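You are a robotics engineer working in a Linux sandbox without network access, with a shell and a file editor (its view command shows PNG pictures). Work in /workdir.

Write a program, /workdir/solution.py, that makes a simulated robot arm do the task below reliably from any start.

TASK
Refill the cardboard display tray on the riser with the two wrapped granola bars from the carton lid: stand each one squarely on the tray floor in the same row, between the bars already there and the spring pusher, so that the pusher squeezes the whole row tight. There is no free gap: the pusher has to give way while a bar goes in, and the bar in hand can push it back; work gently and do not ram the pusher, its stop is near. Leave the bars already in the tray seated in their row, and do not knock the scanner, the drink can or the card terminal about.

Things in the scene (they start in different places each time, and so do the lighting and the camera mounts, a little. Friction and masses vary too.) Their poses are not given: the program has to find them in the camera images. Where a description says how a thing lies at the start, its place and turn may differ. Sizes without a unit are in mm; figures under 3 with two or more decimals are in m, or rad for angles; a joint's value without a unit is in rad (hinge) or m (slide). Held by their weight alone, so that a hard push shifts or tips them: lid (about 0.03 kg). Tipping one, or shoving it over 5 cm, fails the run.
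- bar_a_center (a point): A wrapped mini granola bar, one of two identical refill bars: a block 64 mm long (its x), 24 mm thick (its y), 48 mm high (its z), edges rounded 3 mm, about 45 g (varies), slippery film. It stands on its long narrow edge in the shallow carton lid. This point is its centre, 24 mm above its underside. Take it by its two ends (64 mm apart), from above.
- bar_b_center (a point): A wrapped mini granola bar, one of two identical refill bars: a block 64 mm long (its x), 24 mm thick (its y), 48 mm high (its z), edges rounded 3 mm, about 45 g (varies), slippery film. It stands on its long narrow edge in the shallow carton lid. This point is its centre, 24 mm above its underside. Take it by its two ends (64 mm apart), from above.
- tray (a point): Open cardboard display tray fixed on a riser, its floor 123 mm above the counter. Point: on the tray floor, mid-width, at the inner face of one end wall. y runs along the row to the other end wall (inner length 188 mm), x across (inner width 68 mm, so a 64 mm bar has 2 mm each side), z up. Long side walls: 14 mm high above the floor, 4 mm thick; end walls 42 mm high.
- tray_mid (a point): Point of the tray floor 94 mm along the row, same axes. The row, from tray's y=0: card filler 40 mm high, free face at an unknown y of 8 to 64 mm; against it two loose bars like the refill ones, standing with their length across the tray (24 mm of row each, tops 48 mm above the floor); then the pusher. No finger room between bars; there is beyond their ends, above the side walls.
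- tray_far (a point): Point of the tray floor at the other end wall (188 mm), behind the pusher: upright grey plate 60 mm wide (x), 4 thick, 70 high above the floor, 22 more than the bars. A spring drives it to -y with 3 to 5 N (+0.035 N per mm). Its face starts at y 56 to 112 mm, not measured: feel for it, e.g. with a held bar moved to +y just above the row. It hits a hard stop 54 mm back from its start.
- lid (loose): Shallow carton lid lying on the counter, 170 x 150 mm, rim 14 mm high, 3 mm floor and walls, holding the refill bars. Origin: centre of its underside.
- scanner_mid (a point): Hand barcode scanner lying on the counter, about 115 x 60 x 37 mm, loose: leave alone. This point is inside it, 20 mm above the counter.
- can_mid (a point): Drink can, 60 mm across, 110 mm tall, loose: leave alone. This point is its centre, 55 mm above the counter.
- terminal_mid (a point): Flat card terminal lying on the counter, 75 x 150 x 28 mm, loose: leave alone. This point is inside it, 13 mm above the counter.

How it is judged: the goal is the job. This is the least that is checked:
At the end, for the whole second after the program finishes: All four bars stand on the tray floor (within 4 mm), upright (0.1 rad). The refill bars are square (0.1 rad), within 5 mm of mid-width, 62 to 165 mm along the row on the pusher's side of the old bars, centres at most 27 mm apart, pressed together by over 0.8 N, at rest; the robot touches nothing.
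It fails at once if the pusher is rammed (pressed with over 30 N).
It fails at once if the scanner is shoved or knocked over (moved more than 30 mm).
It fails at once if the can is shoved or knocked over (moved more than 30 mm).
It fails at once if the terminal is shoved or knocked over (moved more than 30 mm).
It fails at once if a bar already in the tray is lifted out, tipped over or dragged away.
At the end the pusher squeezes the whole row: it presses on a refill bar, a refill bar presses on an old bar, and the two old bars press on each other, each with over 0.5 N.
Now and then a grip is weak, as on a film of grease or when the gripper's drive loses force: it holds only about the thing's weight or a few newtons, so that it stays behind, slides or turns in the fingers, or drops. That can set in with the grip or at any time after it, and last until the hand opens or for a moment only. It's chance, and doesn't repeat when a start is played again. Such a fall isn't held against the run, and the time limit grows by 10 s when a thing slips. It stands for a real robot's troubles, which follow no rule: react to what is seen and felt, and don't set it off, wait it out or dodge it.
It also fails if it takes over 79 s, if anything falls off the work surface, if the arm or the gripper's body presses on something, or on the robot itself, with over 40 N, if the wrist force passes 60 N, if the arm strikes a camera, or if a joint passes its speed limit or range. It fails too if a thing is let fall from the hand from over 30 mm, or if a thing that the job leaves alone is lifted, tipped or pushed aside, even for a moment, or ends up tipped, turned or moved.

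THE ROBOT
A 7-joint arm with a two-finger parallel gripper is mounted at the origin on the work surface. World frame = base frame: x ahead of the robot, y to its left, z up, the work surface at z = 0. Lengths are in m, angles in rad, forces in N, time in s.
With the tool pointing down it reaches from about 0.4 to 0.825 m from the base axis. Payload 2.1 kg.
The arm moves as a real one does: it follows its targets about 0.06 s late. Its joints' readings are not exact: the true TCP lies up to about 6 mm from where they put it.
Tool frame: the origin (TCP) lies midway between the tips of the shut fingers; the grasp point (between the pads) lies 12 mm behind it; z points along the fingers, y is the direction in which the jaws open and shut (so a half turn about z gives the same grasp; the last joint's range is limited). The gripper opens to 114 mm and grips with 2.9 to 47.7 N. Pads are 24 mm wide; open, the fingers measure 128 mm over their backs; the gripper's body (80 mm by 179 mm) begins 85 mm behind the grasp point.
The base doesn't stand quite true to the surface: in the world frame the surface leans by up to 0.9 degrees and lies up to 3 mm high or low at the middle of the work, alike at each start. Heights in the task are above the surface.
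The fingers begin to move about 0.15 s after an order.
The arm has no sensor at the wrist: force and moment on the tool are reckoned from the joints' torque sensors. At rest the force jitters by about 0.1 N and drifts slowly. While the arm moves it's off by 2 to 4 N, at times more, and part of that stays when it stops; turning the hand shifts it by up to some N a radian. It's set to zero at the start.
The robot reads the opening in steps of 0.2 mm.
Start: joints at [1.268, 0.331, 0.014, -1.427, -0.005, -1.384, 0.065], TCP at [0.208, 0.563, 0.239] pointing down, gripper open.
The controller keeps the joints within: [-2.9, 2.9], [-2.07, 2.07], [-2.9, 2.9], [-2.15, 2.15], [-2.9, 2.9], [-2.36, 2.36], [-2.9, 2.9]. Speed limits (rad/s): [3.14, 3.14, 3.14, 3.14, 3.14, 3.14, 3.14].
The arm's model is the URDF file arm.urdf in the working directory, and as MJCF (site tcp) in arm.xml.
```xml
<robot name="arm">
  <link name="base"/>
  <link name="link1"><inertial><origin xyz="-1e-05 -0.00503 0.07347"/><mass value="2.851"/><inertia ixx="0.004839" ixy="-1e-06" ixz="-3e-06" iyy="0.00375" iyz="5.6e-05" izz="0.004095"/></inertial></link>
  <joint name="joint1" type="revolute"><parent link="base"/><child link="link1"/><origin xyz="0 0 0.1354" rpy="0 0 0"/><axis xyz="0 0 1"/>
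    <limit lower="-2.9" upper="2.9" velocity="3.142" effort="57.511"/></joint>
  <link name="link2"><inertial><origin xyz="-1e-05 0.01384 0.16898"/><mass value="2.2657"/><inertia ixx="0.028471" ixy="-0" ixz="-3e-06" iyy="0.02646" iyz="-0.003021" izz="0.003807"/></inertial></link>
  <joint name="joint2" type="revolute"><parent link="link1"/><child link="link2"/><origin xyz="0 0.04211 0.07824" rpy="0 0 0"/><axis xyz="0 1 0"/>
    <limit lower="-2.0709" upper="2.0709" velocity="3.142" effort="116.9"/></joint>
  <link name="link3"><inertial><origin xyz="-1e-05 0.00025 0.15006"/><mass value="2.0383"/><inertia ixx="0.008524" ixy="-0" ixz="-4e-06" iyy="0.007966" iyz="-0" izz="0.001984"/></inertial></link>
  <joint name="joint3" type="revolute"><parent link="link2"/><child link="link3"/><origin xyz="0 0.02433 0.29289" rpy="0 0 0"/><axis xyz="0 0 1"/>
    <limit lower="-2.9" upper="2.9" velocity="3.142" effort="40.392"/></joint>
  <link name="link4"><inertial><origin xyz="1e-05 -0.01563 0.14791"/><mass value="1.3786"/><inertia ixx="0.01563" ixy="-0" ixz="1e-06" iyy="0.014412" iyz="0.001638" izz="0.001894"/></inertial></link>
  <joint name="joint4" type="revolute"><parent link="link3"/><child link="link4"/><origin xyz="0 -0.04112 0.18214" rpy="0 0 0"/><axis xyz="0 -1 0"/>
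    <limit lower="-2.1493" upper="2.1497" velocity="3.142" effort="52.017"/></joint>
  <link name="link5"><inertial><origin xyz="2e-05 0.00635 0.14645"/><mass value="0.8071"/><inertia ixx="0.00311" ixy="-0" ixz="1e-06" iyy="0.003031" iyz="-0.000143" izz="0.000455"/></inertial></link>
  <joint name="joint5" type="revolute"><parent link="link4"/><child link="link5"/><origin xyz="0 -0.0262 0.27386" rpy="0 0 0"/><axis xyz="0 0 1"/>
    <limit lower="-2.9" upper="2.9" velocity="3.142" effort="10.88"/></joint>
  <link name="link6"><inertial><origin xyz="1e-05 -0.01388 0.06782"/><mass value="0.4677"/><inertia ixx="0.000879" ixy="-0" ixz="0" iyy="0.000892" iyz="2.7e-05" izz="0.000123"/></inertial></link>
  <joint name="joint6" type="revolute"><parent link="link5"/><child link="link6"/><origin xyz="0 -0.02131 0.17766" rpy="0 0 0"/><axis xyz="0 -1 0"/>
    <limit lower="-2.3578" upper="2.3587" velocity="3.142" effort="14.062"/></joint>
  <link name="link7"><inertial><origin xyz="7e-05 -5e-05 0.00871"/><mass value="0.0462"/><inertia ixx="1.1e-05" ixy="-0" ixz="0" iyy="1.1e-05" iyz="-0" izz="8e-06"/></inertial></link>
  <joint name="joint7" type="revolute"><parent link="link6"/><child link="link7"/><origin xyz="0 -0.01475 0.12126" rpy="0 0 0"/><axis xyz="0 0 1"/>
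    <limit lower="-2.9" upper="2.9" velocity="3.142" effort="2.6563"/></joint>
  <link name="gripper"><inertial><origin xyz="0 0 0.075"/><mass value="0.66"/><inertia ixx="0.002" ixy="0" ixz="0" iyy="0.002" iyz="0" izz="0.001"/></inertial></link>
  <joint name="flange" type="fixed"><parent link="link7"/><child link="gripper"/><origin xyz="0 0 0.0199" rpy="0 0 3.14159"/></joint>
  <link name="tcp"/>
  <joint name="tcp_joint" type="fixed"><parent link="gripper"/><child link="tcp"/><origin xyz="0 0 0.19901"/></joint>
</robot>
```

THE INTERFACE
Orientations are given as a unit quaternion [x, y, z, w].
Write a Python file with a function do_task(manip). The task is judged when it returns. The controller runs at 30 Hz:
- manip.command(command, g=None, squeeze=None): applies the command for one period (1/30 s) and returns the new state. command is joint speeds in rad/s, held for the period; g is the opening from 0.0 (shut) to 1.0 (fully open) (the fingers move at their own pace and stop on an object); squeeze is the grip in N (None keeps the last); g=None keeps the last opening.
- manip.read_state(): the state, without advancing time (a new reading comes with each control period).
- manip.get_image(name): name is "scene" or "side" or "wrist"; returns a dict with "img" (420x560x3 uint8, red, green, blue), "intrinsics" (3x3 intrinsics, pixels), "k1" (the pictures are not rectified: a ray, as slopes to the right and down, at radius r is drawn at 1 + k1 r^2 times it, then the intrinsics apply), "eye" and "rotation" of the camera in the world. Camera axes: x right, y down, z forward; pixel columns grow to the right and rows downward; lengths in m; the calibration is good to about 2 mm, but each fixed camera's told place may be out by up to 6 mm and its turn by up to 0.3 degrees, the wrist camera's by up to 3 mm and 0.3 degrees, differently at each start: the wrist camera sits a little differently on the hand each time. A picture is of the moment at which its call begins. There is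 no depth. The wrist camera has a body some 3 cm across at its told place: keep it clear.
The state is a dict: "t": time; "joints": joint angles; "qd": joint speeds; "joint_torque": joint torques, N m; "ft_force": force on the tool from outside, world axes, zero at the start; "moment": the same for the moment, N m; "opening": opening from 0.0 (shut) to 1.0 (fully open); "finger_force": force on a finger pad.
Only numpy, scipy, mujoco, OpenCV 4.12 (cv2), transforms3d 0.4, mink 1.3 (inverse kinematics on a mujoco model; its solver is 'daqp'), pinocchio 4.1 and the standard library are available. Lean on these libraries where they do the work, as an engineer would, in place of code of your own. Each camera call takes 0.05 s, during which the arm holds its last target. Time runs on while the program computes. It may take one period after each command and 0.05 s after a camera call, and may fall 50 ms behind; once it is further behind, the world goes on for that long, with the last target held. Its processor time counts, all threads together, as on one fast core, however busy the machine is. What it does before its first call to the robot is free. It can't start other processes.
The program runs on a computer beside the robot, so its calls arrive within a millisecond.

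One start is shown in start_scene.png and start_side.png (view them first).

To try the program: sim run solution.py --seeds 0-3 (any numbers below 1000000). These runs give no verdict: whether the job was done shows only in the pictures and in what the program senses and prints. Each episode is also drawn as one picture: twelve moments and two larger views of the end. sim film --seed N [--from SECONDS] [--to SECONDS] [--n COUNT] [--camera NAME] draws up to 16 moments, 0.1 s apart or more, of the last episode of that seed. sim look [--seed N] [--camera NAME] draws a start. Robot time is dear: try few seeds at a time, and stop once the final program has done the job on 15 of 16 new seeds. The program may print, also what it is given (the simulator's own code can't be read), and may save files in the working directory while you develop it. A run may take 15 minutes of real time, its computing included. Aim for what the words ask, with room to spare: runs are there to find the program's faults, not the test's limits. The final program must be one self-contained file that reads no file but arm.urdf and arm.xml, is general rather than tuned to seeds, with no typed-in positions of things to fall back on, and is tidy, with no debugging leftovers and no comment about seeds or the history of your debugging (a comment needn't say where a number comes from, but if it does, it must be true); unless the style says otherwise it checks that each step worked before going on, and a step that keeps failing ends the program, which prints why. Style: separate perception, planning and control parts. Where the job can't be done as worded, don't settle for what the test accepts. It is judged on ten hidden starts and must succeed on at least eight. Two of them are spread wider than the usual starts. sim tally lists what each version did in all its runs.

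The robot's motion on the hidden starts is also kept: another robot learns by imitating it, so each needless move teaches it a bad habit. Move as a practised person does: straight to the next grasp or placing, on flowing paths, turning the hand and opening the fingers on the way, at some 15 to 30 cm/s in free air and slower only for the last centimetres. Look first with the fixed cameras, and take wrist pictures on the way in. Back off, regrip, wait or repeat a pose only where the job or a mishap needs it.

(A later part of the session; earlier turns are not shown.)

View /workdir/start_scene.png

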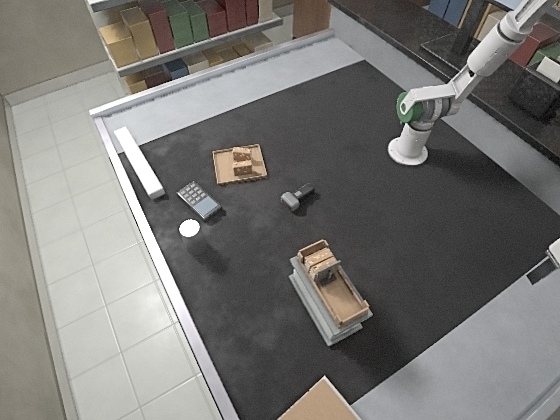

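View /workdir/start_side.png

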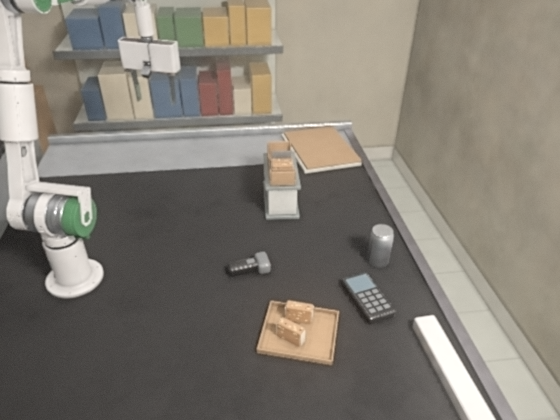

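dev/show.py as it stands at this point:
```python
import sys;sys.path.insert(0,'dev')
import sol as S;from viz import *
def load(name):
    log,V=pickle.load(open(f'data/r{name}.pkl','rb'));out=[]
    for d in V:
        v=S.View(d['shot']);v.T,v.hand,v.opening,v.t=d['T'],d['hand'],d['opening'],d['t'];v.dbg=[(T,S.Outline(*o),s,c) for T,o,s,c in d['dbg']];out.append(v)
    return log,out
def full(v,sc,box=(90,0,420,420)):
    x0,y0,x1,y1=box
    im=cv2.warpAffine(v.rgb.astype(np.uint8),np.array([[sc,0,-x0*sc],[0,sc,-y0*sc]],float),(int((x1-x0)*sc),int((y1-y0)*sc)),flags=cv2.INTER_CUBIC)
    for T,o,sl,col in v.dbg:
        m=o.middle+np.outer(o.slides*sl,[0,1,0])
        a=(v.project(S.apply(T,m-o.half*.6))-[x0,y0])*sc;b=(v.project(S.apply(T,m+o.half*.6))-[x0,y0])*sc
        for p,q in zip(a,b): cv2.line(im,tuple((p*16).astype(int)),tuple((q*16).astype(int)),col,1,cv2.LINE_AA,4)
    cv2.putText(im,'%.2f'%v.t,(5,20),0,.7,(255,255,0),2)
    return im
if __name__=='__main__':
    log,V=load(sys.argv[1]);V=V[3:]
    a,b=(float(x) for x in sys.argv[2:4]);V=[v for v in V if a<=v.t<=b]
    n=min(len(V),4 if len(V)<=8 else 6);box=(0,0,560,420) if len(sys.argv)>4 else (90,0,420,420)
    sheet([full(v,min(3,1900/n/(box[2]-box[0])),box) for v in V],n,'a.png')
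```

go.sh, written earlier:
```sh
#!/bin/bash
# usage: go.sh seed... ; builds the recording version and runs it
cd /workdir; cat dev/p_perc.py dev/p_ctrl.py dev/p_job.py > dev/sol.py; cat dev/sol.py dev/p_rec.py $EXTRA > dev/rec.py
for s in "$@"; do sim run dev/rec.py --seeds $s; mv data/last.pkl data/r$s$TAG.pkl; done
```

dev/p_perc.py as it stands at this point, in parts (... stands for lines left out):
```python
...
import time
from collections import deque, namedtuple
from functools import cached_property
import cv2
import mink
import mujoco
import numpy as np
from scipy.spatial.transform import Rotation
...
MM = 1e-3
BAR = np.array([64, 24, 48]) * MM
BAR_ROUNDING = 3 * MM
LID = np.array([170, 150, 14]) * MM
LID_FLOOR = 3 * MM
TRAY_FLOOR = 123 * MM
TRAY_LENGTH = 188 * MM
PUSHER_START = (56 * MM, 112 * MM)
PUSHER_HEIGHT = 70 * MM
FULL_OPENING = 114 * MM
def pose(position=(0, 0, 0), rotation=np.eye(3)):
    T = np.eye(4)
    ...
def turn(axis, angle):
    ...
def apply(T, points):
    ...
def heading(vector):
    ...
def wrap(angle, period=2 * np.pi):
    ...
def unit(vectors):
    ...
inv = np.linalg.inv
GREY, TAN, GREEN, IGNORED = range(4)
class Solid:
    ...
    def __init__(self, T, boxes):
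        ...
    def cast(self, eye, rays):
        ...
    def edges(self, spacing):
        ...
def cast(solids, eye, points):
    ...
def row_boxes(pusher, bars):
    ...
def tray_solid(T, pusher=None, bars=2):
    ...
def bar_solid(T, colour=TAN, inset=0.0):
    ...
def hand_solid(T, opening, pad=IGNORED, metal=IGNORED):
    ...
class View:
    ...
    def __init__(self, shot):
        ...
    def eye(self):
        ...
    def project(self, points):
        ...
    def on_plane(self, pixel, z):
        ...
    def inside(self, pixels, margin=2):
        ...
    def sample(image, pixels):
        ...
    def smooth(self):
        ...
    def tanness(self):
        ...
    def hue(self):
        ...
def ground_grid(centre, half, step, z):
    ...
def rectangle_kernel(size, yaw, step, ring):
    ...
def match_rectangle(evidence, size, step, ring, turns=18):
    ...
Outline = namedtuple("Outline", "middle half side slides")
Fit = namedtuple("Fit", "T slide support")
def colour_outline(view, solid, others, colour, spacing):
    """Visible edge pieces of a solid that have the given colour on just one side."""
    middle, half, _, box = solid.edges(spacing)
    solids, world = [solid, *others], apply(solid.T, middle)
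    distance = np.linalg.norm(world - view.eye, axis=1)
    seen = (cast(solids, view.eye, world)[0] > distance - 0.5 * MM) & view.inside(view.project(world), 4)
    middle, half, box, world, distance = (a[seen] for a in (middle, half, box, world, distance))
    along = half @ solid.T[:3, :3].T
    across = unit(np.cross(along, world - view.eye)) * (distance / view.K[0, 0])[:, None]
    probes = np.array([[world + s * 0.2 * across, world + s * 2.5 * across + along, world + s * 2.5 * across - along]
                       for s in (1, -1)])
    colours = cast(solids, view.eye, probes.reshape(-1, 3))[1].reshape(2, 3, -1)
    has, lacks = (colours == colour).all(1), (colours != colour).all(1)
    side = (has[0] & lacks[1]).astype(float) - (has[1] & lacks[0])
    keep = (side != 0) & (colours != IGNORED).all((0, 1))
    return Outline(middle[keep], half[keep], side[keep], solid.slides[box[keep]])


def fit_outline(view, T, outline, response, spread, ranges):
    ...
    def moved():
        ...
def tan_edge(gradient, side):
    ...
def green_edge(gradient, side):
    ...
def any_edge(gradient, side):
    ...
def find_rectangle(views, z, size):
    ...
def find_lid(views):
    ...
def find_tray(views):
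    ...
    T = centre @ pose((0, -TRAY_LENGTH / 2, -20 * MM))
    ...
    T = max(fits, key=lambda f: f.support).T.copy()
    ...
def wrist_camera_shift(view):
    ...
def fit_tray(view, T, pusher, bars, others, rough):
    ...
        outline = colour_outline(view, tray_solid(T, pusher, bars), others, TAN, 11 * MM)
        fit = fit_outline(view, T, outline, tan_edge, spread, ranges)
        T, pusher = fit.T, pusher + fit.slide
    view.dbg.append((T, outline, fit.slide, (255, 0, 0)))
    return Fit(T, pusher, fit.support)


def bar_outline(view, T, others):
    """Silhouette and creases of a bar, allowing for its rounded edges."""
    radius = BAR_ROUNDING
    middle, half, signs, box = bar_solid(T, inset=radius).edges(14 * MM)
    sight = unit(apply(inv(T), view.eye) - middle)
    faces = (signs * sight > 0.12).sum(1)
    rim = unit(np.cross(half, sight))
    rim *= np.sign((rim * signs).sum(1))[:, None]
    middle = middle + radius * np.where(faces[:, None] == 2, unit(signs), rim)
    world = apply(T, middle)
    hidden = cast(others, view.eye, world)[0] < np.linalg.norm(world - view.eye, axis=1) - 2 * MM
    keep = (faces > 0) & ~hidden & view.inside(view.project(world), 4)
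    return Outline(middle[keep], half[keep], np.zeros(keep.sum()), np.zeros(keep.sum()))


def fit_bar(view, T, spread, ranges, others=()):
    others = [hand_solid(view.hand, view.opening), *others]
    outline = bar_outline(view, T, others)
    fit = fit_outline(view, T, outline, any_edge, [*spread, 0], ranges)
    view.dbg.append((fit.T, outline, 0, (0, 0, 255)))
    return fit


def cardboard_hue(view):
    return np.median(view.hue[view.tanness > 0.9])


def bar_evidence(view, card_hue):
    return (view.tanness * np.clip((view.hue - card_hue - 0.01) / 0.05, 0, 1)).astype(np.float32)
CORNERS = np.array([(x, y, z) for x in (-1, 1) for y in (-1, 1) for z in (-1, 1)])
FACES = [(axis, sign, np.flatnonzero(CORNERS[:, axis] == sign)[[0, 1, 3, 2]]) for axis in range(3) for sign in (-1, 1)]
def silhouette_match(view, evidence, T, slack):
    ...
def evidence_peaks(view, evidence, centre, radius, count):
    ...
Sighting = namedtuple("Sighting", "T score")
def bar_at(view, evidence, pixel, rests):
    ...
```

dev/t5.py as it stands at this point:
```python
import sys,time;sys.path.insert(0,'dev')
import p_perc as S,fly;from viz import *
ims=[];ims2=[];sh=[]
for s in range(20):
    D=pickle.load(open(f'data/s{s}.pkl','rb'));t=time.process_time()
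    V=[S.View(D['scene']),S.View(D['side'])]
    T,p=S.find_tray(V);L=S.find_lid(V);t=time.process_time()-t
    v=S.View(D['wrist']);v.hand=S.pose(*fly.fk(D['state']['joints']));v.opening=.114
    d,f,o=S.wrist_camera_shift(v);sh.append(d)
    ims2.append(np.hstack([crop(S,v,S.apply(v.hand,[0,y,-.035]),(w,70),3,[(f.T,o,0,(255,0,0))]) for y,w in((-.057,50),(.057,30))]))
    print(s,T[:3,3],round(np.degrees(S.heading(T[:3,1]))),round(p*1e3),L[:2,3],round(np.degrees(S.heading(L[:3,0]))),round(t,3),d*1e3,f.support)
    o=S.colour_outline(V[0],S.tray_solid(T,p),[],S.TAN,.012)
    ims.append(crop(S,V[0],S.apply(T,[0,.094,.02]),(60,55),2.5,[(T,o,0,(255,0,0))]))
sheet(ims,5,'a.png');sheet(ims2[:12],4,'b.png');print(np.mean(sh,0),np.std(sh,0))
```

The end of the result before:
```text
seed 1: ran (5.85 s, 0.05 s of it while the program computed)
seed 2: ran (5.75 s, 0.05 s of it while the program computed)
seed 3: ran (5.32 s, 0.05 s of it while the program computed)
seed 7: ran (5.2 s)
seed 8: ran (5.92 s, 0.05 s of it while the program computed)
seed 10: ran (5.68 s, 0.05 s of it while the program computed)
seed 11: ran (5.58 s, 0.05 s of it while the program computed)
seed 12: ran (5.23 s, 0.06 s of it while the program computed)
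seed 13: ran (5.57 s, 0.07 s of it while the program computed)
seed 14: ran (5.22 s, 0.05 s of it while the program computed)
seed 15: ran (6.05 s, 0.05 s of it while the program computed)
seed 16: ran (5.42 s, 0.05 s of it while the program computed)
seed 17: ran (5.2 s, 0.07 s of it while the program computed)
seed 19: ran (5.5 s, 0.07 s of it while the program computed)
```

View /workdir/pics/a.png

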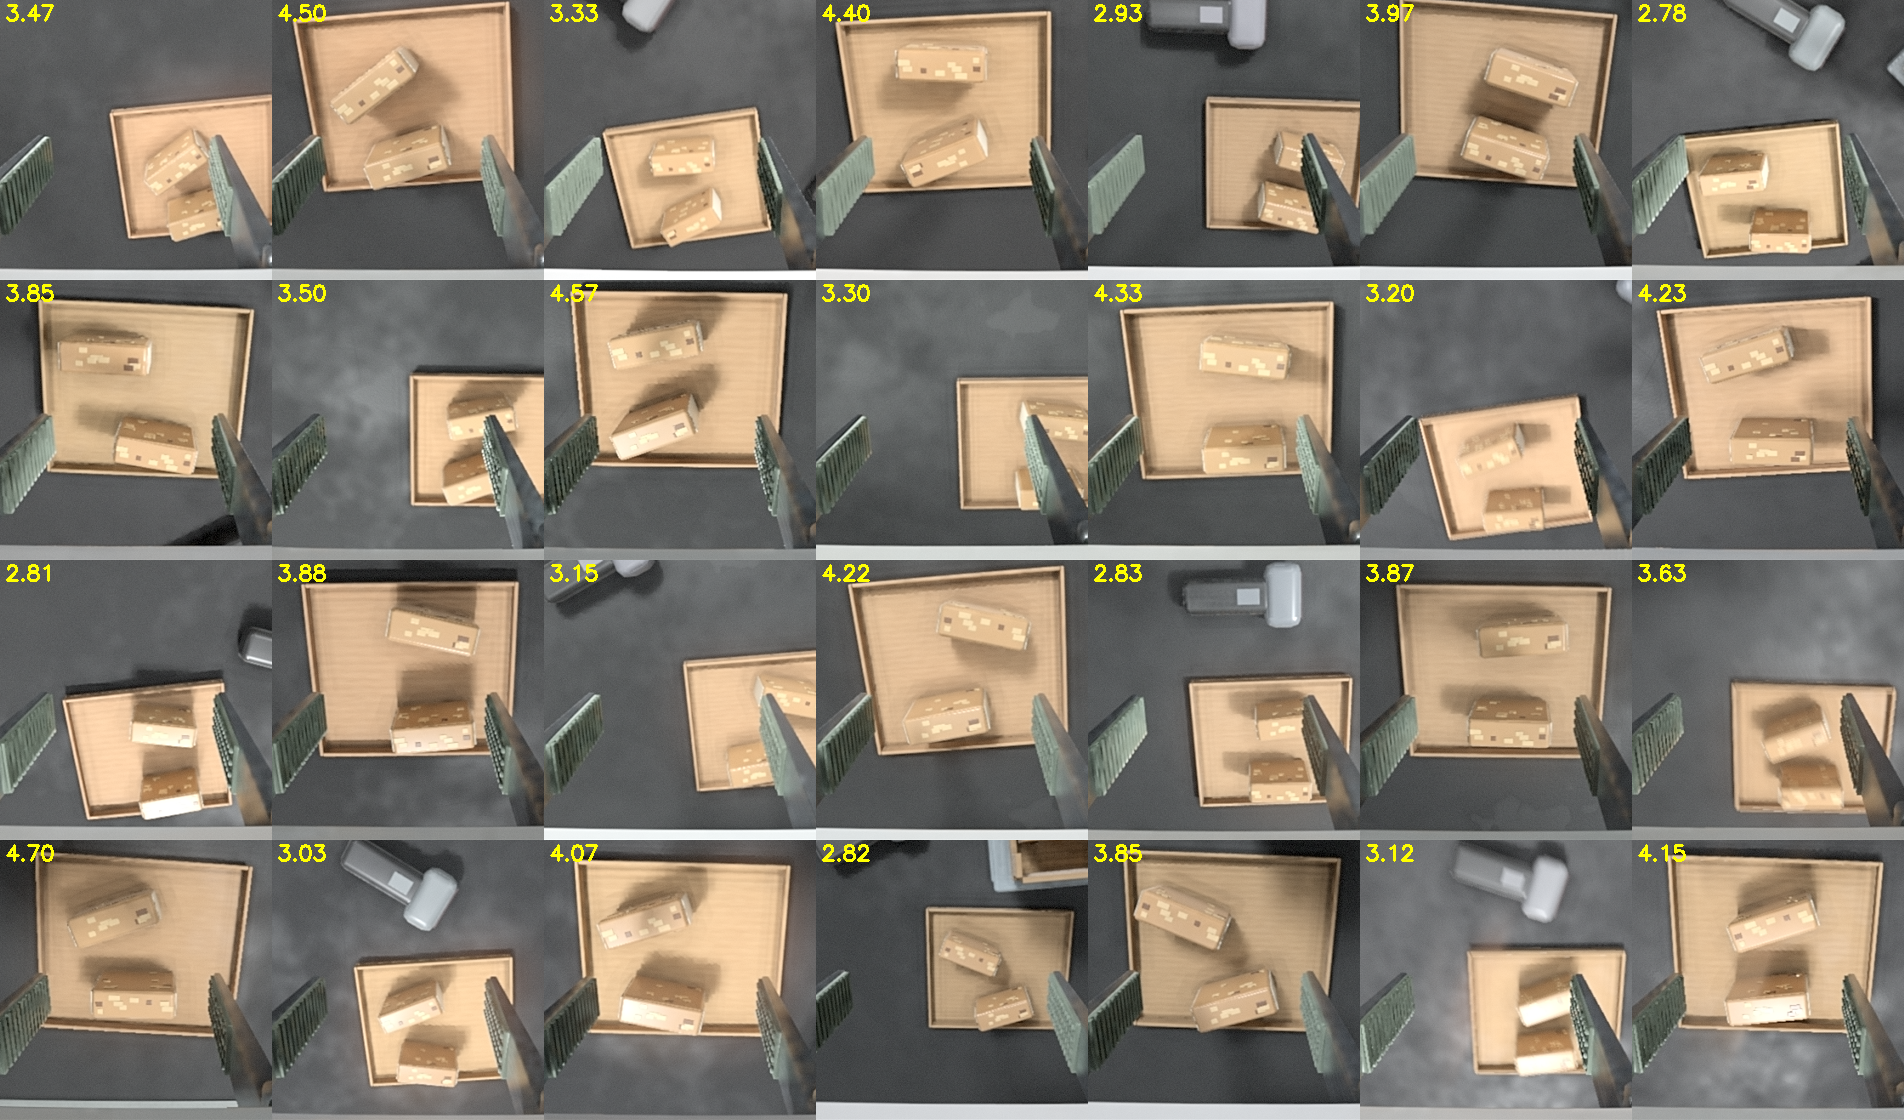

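```bash
cd /workdir; python - <<'E'
s=open('dev/p_perc.py').read()
s=s[:s.index('def cardboard_hue')]+'''def lid_solid(T):
    x, y, z = LID / MM / (2, 2, 1)
    return Solid(T, [(-x, x, -y, y, 0, z, TAN, 0)])


def fit_lid(view, T, others, spread, ranges):
    outline = colour_outline(view, lid_solid(T), others, TAN, 17 * MM)
    fit = fit_outline(view, T, outline, tan_edge, [*spread, 0], ranges)
    view.dbg.append((fit.T, outline, 0, (255, 0, 0)))
    return fit


class EdgeMap:
    """Direction and saturated strength of a picture's edges around a point, whatever their colours."""

    def __init__(self, view, centre, radius):
        self.view = view
        scale = view.K[0, 0] / np.linalg.norm(centre - view.eye)
        middle, size = view.project(centre), np.array(view.rgb.shape[1::-1])
        self.corner = np.clip(middle - scale * radius, 0, size - 9).astype(int)
        (x0, y0), (x1, y1) = self.corner, np.clip(middle + scale * radius, self.corner + 9, size).astype(int)
        colours = view.smooth[y0:y1, x0:x1] @ EDGE_CHANNELS
        gx, gy = (cv2.Sobel(colours, cv2.CV_32F, *order, scale=1 / 8) for order in ((1, 0), (0, 1)))
        xx, yy, xy = ((a * b) @ np.ones(3, np.float32) for a, b in ((gx, gx), (gy, gy), (gx, gy)))
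        floor = PAR['floor'] * np.percentile((xx + yy)[::2, ::2], 30) + PAR['abs']
        field = np.dstack([xx - yy, 2 * xy, xx + yy]) / (xx + yy + floor)[..., None]
        self.field = cv2.GaussianBlur(field.astype(np.float32), (0, 0), max(0.5, scale * PAR['blur'] * MM))

    def bar_scores(self, R, centres):
        """How much the picture looks like a bar turned by R at each of some neighbouring centres."""
        view, T = self.view, pose(centres.mean(0), R)
        outline = bar_outline(view, T, [], 8 * MM)
        if len(outline.middle) < 4:
            return np.zeros(len(centres))
        origin = view.project(T[:3, 3])
        edge = view.project(apply(T, outline.middle))
        along = view.project(apply(T, outline.middle + outline.half)) - edge
        length, angle = np.linalg.norm(along, axis=1), 2 * np.arctan2(along[:, 1], along[:, 0])
        faces = FACE_POINTS[(FACE_NORMALS * (apply(inv(T), view.eye) - FACE_POINTS)).sum(1) > 0.2 * np.linalg.norm(T[:3, 3] - view.eye)]
        faces = view.project(apply(T, faces)) if len(faces) else origin[None]
        weights = np.zeros((len(edge) + len(faces), 3), np.float32)
        weights[:len(edge), :2] = -np.c_[np.cos(angle), np.sin(angle)] * (length / length.sum())[:, None]
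        weights[len(edge):, 2] = PAR['tex'] / len(faces)
        pixels = (view.project(centres) - origin - self.corner)[:, None] + np.vstack([edge, faces])
        found = cv2.remap(self.field, pixels.astype(np.float32), None, cv2.INTER_LINEAR)
        return found.reshape(len(centres), -1) @ weights.ravel()


PAR = dict(floor=12, abs=2, blur=1.0, tex=0.5)
EDGE_CHANNELS = np.array([(0, 1, 0), (1.5, 0, -1.5), (-4, 8, -4)], np.float32).T
_SIDE = [(x, y, z) for x in (-.8, -.4, 0, .4, .8) for y in (-1, 1) for z in (-.6, 0, .6)]
_TOP = [(x, y, z) for x in (-.8, -.6, -.4, -.2, 0, .2, .4, .6, .8) for y in (-.45, .45) for z in (-1, 1)]
FACE_POINTS = np.array(_SIDE + _TOP) * BAR / 2
FACE_NORMALS = np.trunc(_SIDE + _TOP)


def find_bars_in_lid(views, lid):
    """Rough poses of the two bars standing in the lid, from the fixed cameras; also the lid's pose."""
    lids = [fit_lid(view, lid, [], [0.015, 0.015, 0, 0, 0, 0.15], (7, 4, 2)) for view in views]
    grid = ground_grid((0, 0), LID[:2] / 2 - 20 * MM, 3 * MM, LID_FLOOR + BAR[2] / 2).reshape(-1, 3)
    yaws = np.arange(0, np.pi, np.pi / 18)
    scores = 0
    for view, fit in zip(views, lids):
        edges = EdgeMap(view, lid[:3, 3], 0.13)
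        scores += fit.support * np.array([edges.bar_scores(fit.T[:3, :3] @ turn("z", yaw), apply(fit.T, grid)) for yaw in yaws])
    lid = max(lids, key=lambda fit: fit.support).T
    bars = []
    for _ in range(2):
        yaw, cell = np.unravel_index(scores.argmax(), scores.shape)
        bars.append((pose(grid[cell], turn("z", yaws[yaw])), scores.max()))
        scores[:, np.linalg.norm(grid - grid[cell], axis=1) < 40 * MM] = -1
    return lids, bars
'''
s=s.replace("def bar_outline(view, T, others):","def bar_outline(view, T, others, spacing=14 * MM):").replace("edges(14 * MM)","edges(spacing)")
open('dev/p_perc.py','w').write(s)
E
dev/go.sh; cat > dev/t11.py <<'E'
import sys,time;sys.path.insert(0,'dev')
from show import *
ims=[]
for s in range(20):
    D=pickle.load(open(f'data/s{s}.pkl','rb'));V=[S.View(D['scene']),S.View(D['side'])]
    L=S.find_lid(V);t=time.process_time();lids,bars=S.find_bars_in_lid(V,L);t=time.process_time()-t
    print(s,[round(f.support,2) for f in lids],[(T[:2,3]*1e3,round(np.degrees(S.heading(T[:3,0]))),round(float(c),2)) for T,c in bars],round(t,3))
    for v,f in zip(V,lids):
        for T,c in bars: v.dbg.append((f.T@T,S.bar_outline(v,f.T@T,[]),0,(0,0,255)))
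        ims.append(crop(S,v,f.T[:3,3]+[0,0,.02],(40,40),3,v.dbg))
sheet(ims,8,'a.png')
E
python dev/t11.py
```

View /workdir/pics/a.png

```text
0 [1.0, 0.93] [(array([-14., -34.]), 0, 1.69), (array([-14.,  38.]), 0, 1.61)] 0.077
1 [0.9, 0.93] [(array([ 4., 41.]), 10, 1.63), (array([ 22., -22.]), 30, 1.55)] 0.075
2 [1.0, 0.95] [(array([ -5., -34.]), 20, 1.78), (array([ 1., 41.]), 170, 1.67)] 0.075
3 [1.0, 0.95] [(array([22., 26.]), 170, 1.9), (array([  7., -40.]), 170, 1.88)] 0.075
4 [1.0, 0.85] [(array([19., 41.]), 0, 1.65), (array([ 22., -34.]), 0, 1.63)] 0.078
5 [1.0, 0.85] [(array([  7., -25.]), 0, 1.64), (array([-11.,  38.]), 0, 1.54)] 0.08
6 [1.0, 0.85] [(array([ 10., -28.]), 0, 1.33), (array([-14.,  38.]), 0, 1.28)] 0.08
7 [0.88, 1.0] [(array([-29.,  35.]), 0, 1.71), (array([ 10., -40.]), 170, 1.65)] 0.082
8 [0.97, 0.95] [(array([16., 29.]), 20, 1.96), (array([ 16., -37.]), 10, 1.85)] 0.078
9 [1.0, 0.95] [(array([25., 35.]), 170, 1.68), (array([ 28., -31.]), 0, 1.63)] 0.081
10 [0.9, 0.95] [(array([-11.,  41.]), 0, 1.65), (array([-14., -37.]), 170, 1.62)] 0.08
11 [1.0, 0.97] [(array([  1., -37.]), 0, 1.74), (array([-11.,  38.]), 10, 1.67)] 0.085
12 [1.0, 0.9] [(array([19., 41.]), 170, 1.55), (array([ 19., -40.]), 0, 1.53)] 0.082
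13 [0.95, 0.86] [(array([16., 38.]), 10, 1.61), (array([-20., -37.]), 170, 1.44)] 0.082
14 [1.0, 0.9] [(array([  7., -37.]), 0, 1.78), (array([16., 38.]), 10, 1.72)] 0.082
15 [1.0, 1.0] [(array([ -2., -31.]), 0, 1.87), (array([-17.,  32.]), 20, 1.71)] 0.083
16 [0.97, 0.97] [(array([-14., -40.]), 170, 1.71), (array([-26.,  32.]), 20, 1.67)] 0.088
17 [0.78, 0.93] [(array([-8., 41.]), 20, 1.47), (array([ 34., -28.]), 160, 1.34)] 0.083
18 [1.0, 0.95] [(array([  7., -37.]), 10, 1.77), (array([ 4., 35.]), 20, 1.68)] 0.082
19 [1.0, 0.98] [(array([ -2., -37.]), 10, 1.76), (array([ 1., 29.]), 20, 1.64)] 0.08
```

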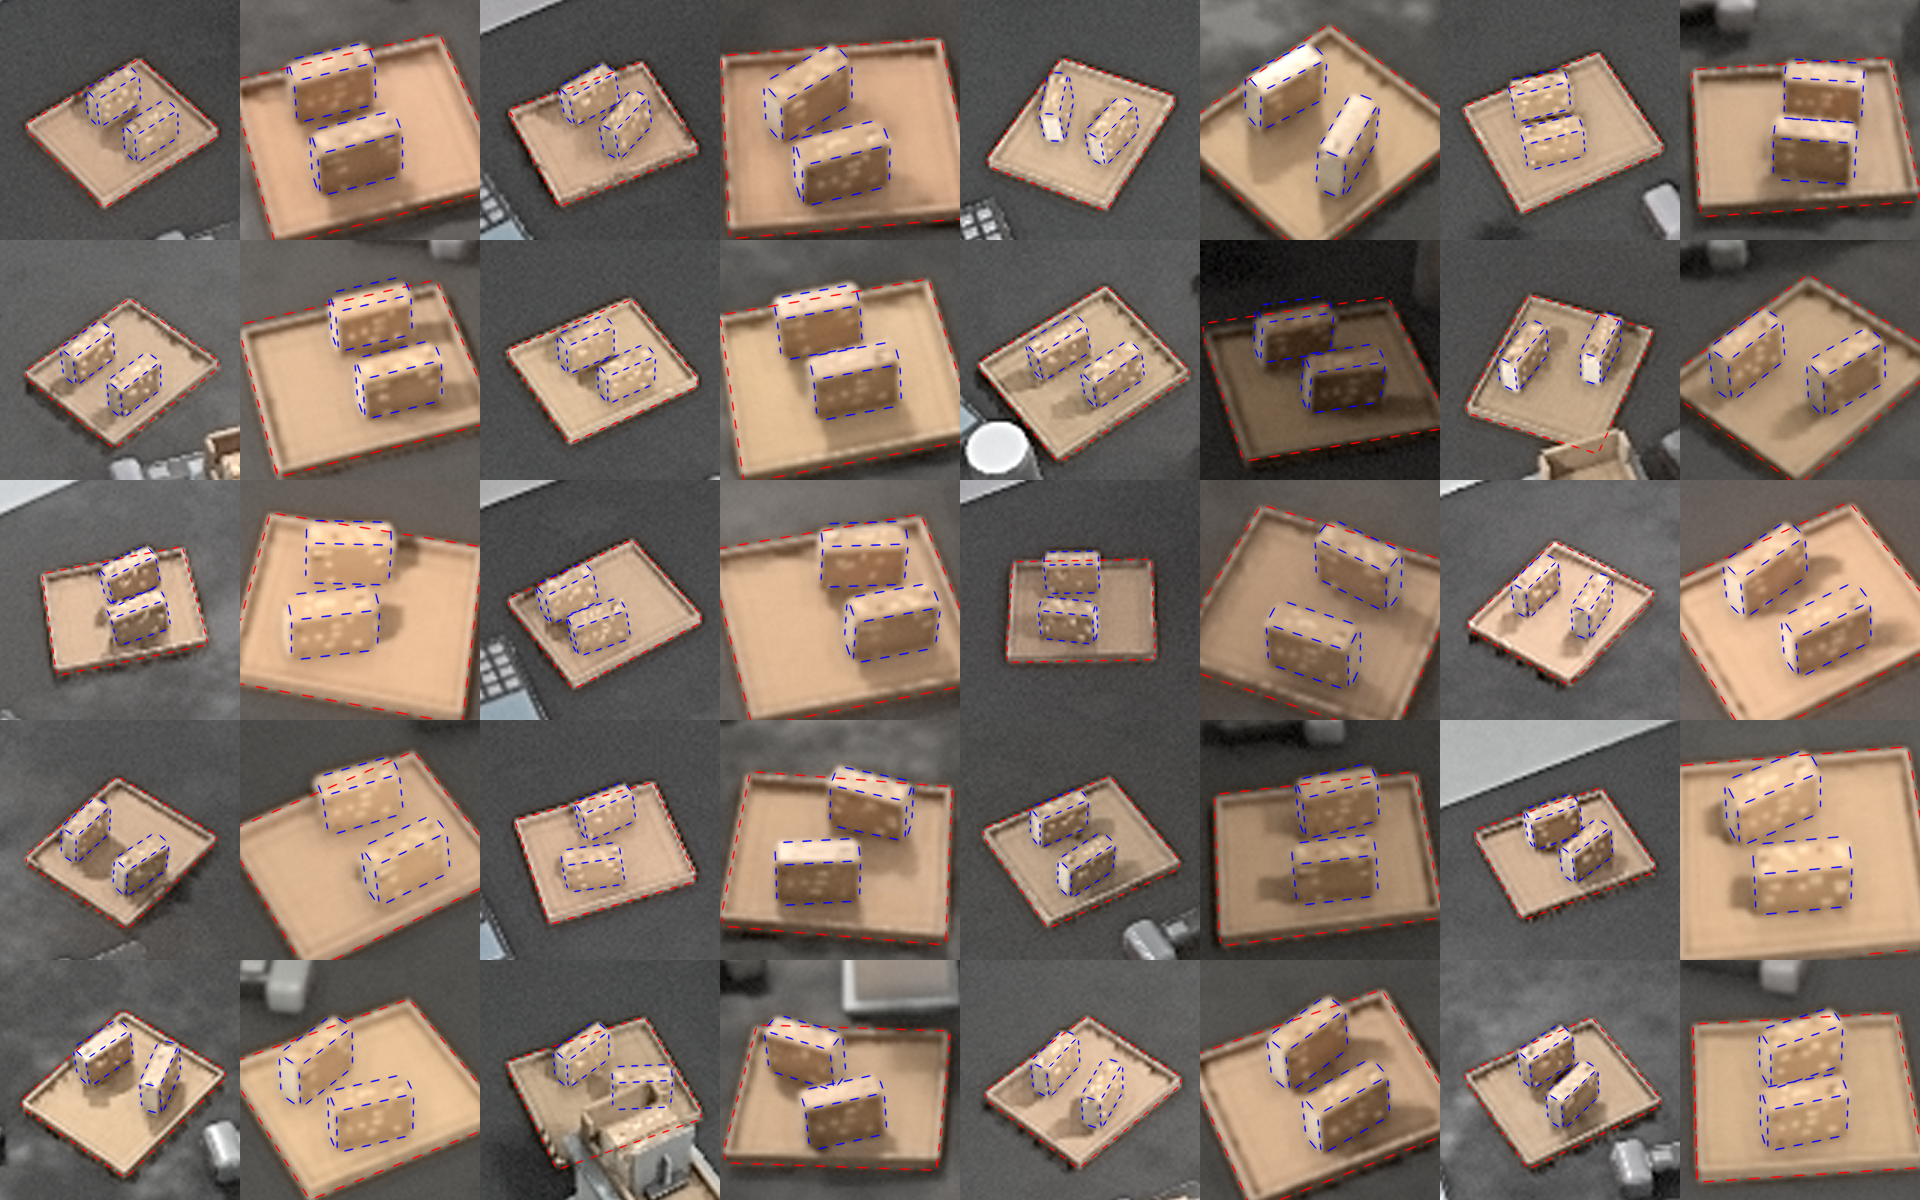

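```bash
cd /workdir; cat >> dev/p_perc.py <<'E'


def search_bar(view, T, reach, yaws, step=1.5 * MM):
    """The best-looking bar pose within reach of a pose, at the same height, turned by one of the yaws."""
    edges = EdgeMap(view, T[:3, 3], reach + 55 * MM)
    grid = ground_grid(T[:2, 3], (reach, reach), step, T[2, 3]).reshape(-1, 3)
    scores = np.array([edges.bar_scores(turn("z", yaw) @ T[:3, :3], grid) for yaw in yaws])
    yaw, cell = np.unravel_index(scores.argmax(), scores.shape)
    return pose(grid[cell], turn("z", yaws[yaw]) @ T[:3, :3]), scores.max()
E
dev/go.sh; cat > dev/t12.py <<'E'
import sys,time;sys.path.insert(0,'dev')
from show import *
ims=[];dd=[]
for s in (1,2,3,7,8,10,11,12,13,14,15,16,17,19):
    log,V=load(f'{s}lid')
    L=S.find_lid(V[:2]);lids,bars=S.find_bars_in_lid(V[:2],L);L=max(lids,key=lambda f:f.support).T
    res=[]
    for v in V[4:6]:
        t=time.process_time();v.dbg=[]
        H=[S.hand_solid(v.hand,v.opening)]+[S.bar_solid(L@B,S.IGNORED,-.006) for B,c in bars]
        f=S.fit_lid(v,L,H,[.01,.01,.005,0,0,.05],(24,14,8,4,3));o=[]
        for B,c in bars:
            T,sc=S.search_bar(v,f.T@B,.009,np.radians(np.arange(-15,16,3)))
            g=S.fit_bar(v,T,[.002,.002,0,0,0,.04],(4,3,3));o.append(np.r_[g.T[:2,3]*1e3,np.degrees(S.heading(g.T[:3,0])),sc,g.support])
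            if v is V[4]: ims.append(crop(S,v,g.T[:3,3],(68,52),2,v.dbg))
        res.append(np.array(o));print(s,f.T[:3,3]*1e3,round(f.support,2),np.round(o,2).ravel(),round(time.process_time()-t,3))
    dd.append((res[0]-res[1])[:,:3])
print(np.vstack(dd).mean(0),np.vstack(dd).std(0),abs(np.vstack(dd)).max(0))
sheet(ims,7,'a.png')
ims=[]
for n,i in (('0',5),('0',11),('6',5),('6',6)):
    log,V=load(n);v=V[i];ims.append(full(v,5.5,(150,230,325,350)))
sheet(ims,2,'b.png')
E
python dev/t12.py
```

View /workdir/pics/a.png

View /workdir/pics/b.png

```text
1 [ 542.9564 -303.6297   -1.9725] 1.0 [ 535.31 -342.75 -170.36    0.82    0.67  523.47 -279.64 -150.93    0.77    0.65] 0.026
1 [ 543.1202 -303.6952   -3.0625] 1.0 [ 535.51 -343.   -170.94    0.77    0.8   522.18 -279.06 -155.59    0.69    0.59] 0.023
2 [ 592.1903 -237.2893   -2.6271] 0.94 [ 606.8  -265.16   51.83    0.75    0.71  569.25 -201.11 -151.72    0.88    0.9 ] 0.025
2 [ 592.106  -237.4415   -2.7966] 0.96 [ 606.58 -265.66   51.66    0.71    0.67  568.83 -201.42 -152.05    0.76    0.9 ] 0.022
3 [ 550.2152 -135.5964   -2.9286] 1.0 [ 574.6  -111.51  159.87    0.79    0.7   554.2  -172.39  156.63    0.8     0.55] 0.025
3 [ 550.3996 -135.5701   -3.8885] 1.0 [ 575.24 -112.32  160.96    0.64    0.64  554.06 -172.9   156.4     0.81    0.65] 0.022
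7 [ 499.8972 -147.8118   -1.501 ] 1.0 [ 457.82 -133.82   40.45    0.74    0.7   530.85 -169.26 -150.59    0.98    0.7 ] 0.023
7 [ 500.0043 -147.9457   -2.2222] 0.97 [ 457.69 -133.67   37.84    0.6     0.7   531.11 -169.18 -150.06    0.95    0.7 ] 0.021
8 [ 597.3584 -296.9157   -2.0319] 1.0 [ 570.76 -317.74 -179.6     0.79    0.46  597.56 -256.47  170.56    0.72    0.7 ] 0.025
8 [ 597.2866 -296.9155   -2.4128] 1.0 [ 570.61 -320.02  179.45    0.79    0.71  597.31 -258.35  172.42    0.6     0.6 ] 0.021
10 [ 479.3984 -288.042    -1.0084] 1.0 [ 469.23 -329.03  149.6     0.86    0.6   511.12 -260.59  -36.49    0.74    0.5 ] 0.024
10 [ 479.7295 -287.9555   -1.9148] 1.0 [ 469.22 -330.95  152.2     0.82    0.85  511.14 -261.96  -33.63    0.68    0.5 ] 0.021
11 [ 449.0306 -266.2786   -1.9743] 1.0 [ 464.01 -297.49   20.03    0.88    0.6   420.3  -235.29   35.57    0.75    0.6 ] 0.022
11 [ 448.8539 -266.4029   -1.8037] 1.0 [ 463.57 -297.64   19.56    0.86    0.65  420.08 -235.44   35.51    0.7     0.7 ] 0.02
12 [ 404.4254 -169.9296   -0.489 ] 1.0 [ 408.9  -126.98 -173.87    0.73    0.6   435.15 -203.74   20.79    0.92    0.65] 0.023
12 [ 404.6968 -170.1255   -1.1132] 1.0 [ 408.24 -125.86 -173.48    0.71    0.64  435.11 -202.39   23.98    0.91    0.75] 0.021
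13 [ 552.7201 -210.2965   -2.0246] 1.0 [ 530.24 -239.52  171.52    0.8     0.6   581.98 -178.05  -31.99    0.8     0.9 ] 0.023
13 [ 552.6483 -210.4433   -2.8682] 1.0 [ 530.05 -239.94  171.18    0.74    0.65  580.68 -177.34  -32.22    0.76    0.9 ] 0.02
14 [ 437.0856 -162.1202   -1.8713] 1.0 [ 444.87 -195.63   -2.86    0.83    0.55  456.63 -124.86    2.12    0.65    0.36] 0.026
14 [ 437.2597 -162.4532   -2.6435] 1.0 [ 444.49 -195.57   -1.29    0.8     0.6   455.17 -124.86    0.03    0.54    0.55] 0.02
15 [ 495.1811 -382.5808   -2.4402] 1.0 [ 492.55 -413.14   -0.38    0.73    0.65  482.36 -348.82   21.34    0.62    0.4 ] 0.024
15 [ 495.1305 -382.3435   -2.3638] 1.0 [ 493.25 -413.8     1.28    0.83    0.75  483.08 -351.64   15.9     0.52    0.6 ] 0.023
16 [ 562.3154 -162.7196   -1.5357] 0.98 [ 561.54 -205.21 -171.78    0.83    0.7   527.51 -138.18   35.46    0.7     0.75] 0.023
16 [ 562.3663 -162.7926   -2.3519] 0.97 [ 561.3  -205.74 -171.      0.83    0.75  528.35 -137.57   35.75    0.64    0.75] 0.021
17 [ 445.4724 -106.434    -1.1833] 1.0 [ 444.2  -145.43 -174.08    0.8     0.7   419.3   -71.92  -30.19    0.61    0.55] 0.023
17 [ 445.4205 -106.4259   -1.6231] 1.0 [ 444.46 -145.57 -173.17    0.76    0.75  420.75  -71.09  -34.34    0.59    0.45] 0.021
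19 [ 508.8926 -199.5222   -2.6872] 1.0 [ 508.82 -235.97    2.47    0.84    0.5   509.06 -171.77   11.85    0.81    0.4 ] 0.025
19 [ 508.7399 -199.8713   -2.4579] 1.0 [ 504.83 -238.77    6.07    0.85    0.7   512.24 -171.55   18.85    0.79    0.85] 0.021
[  0.1166   0.4207 -13.0707] [ 1.1456  1.0769 66.6304] [  3.987    2.8157 359.0445]
```

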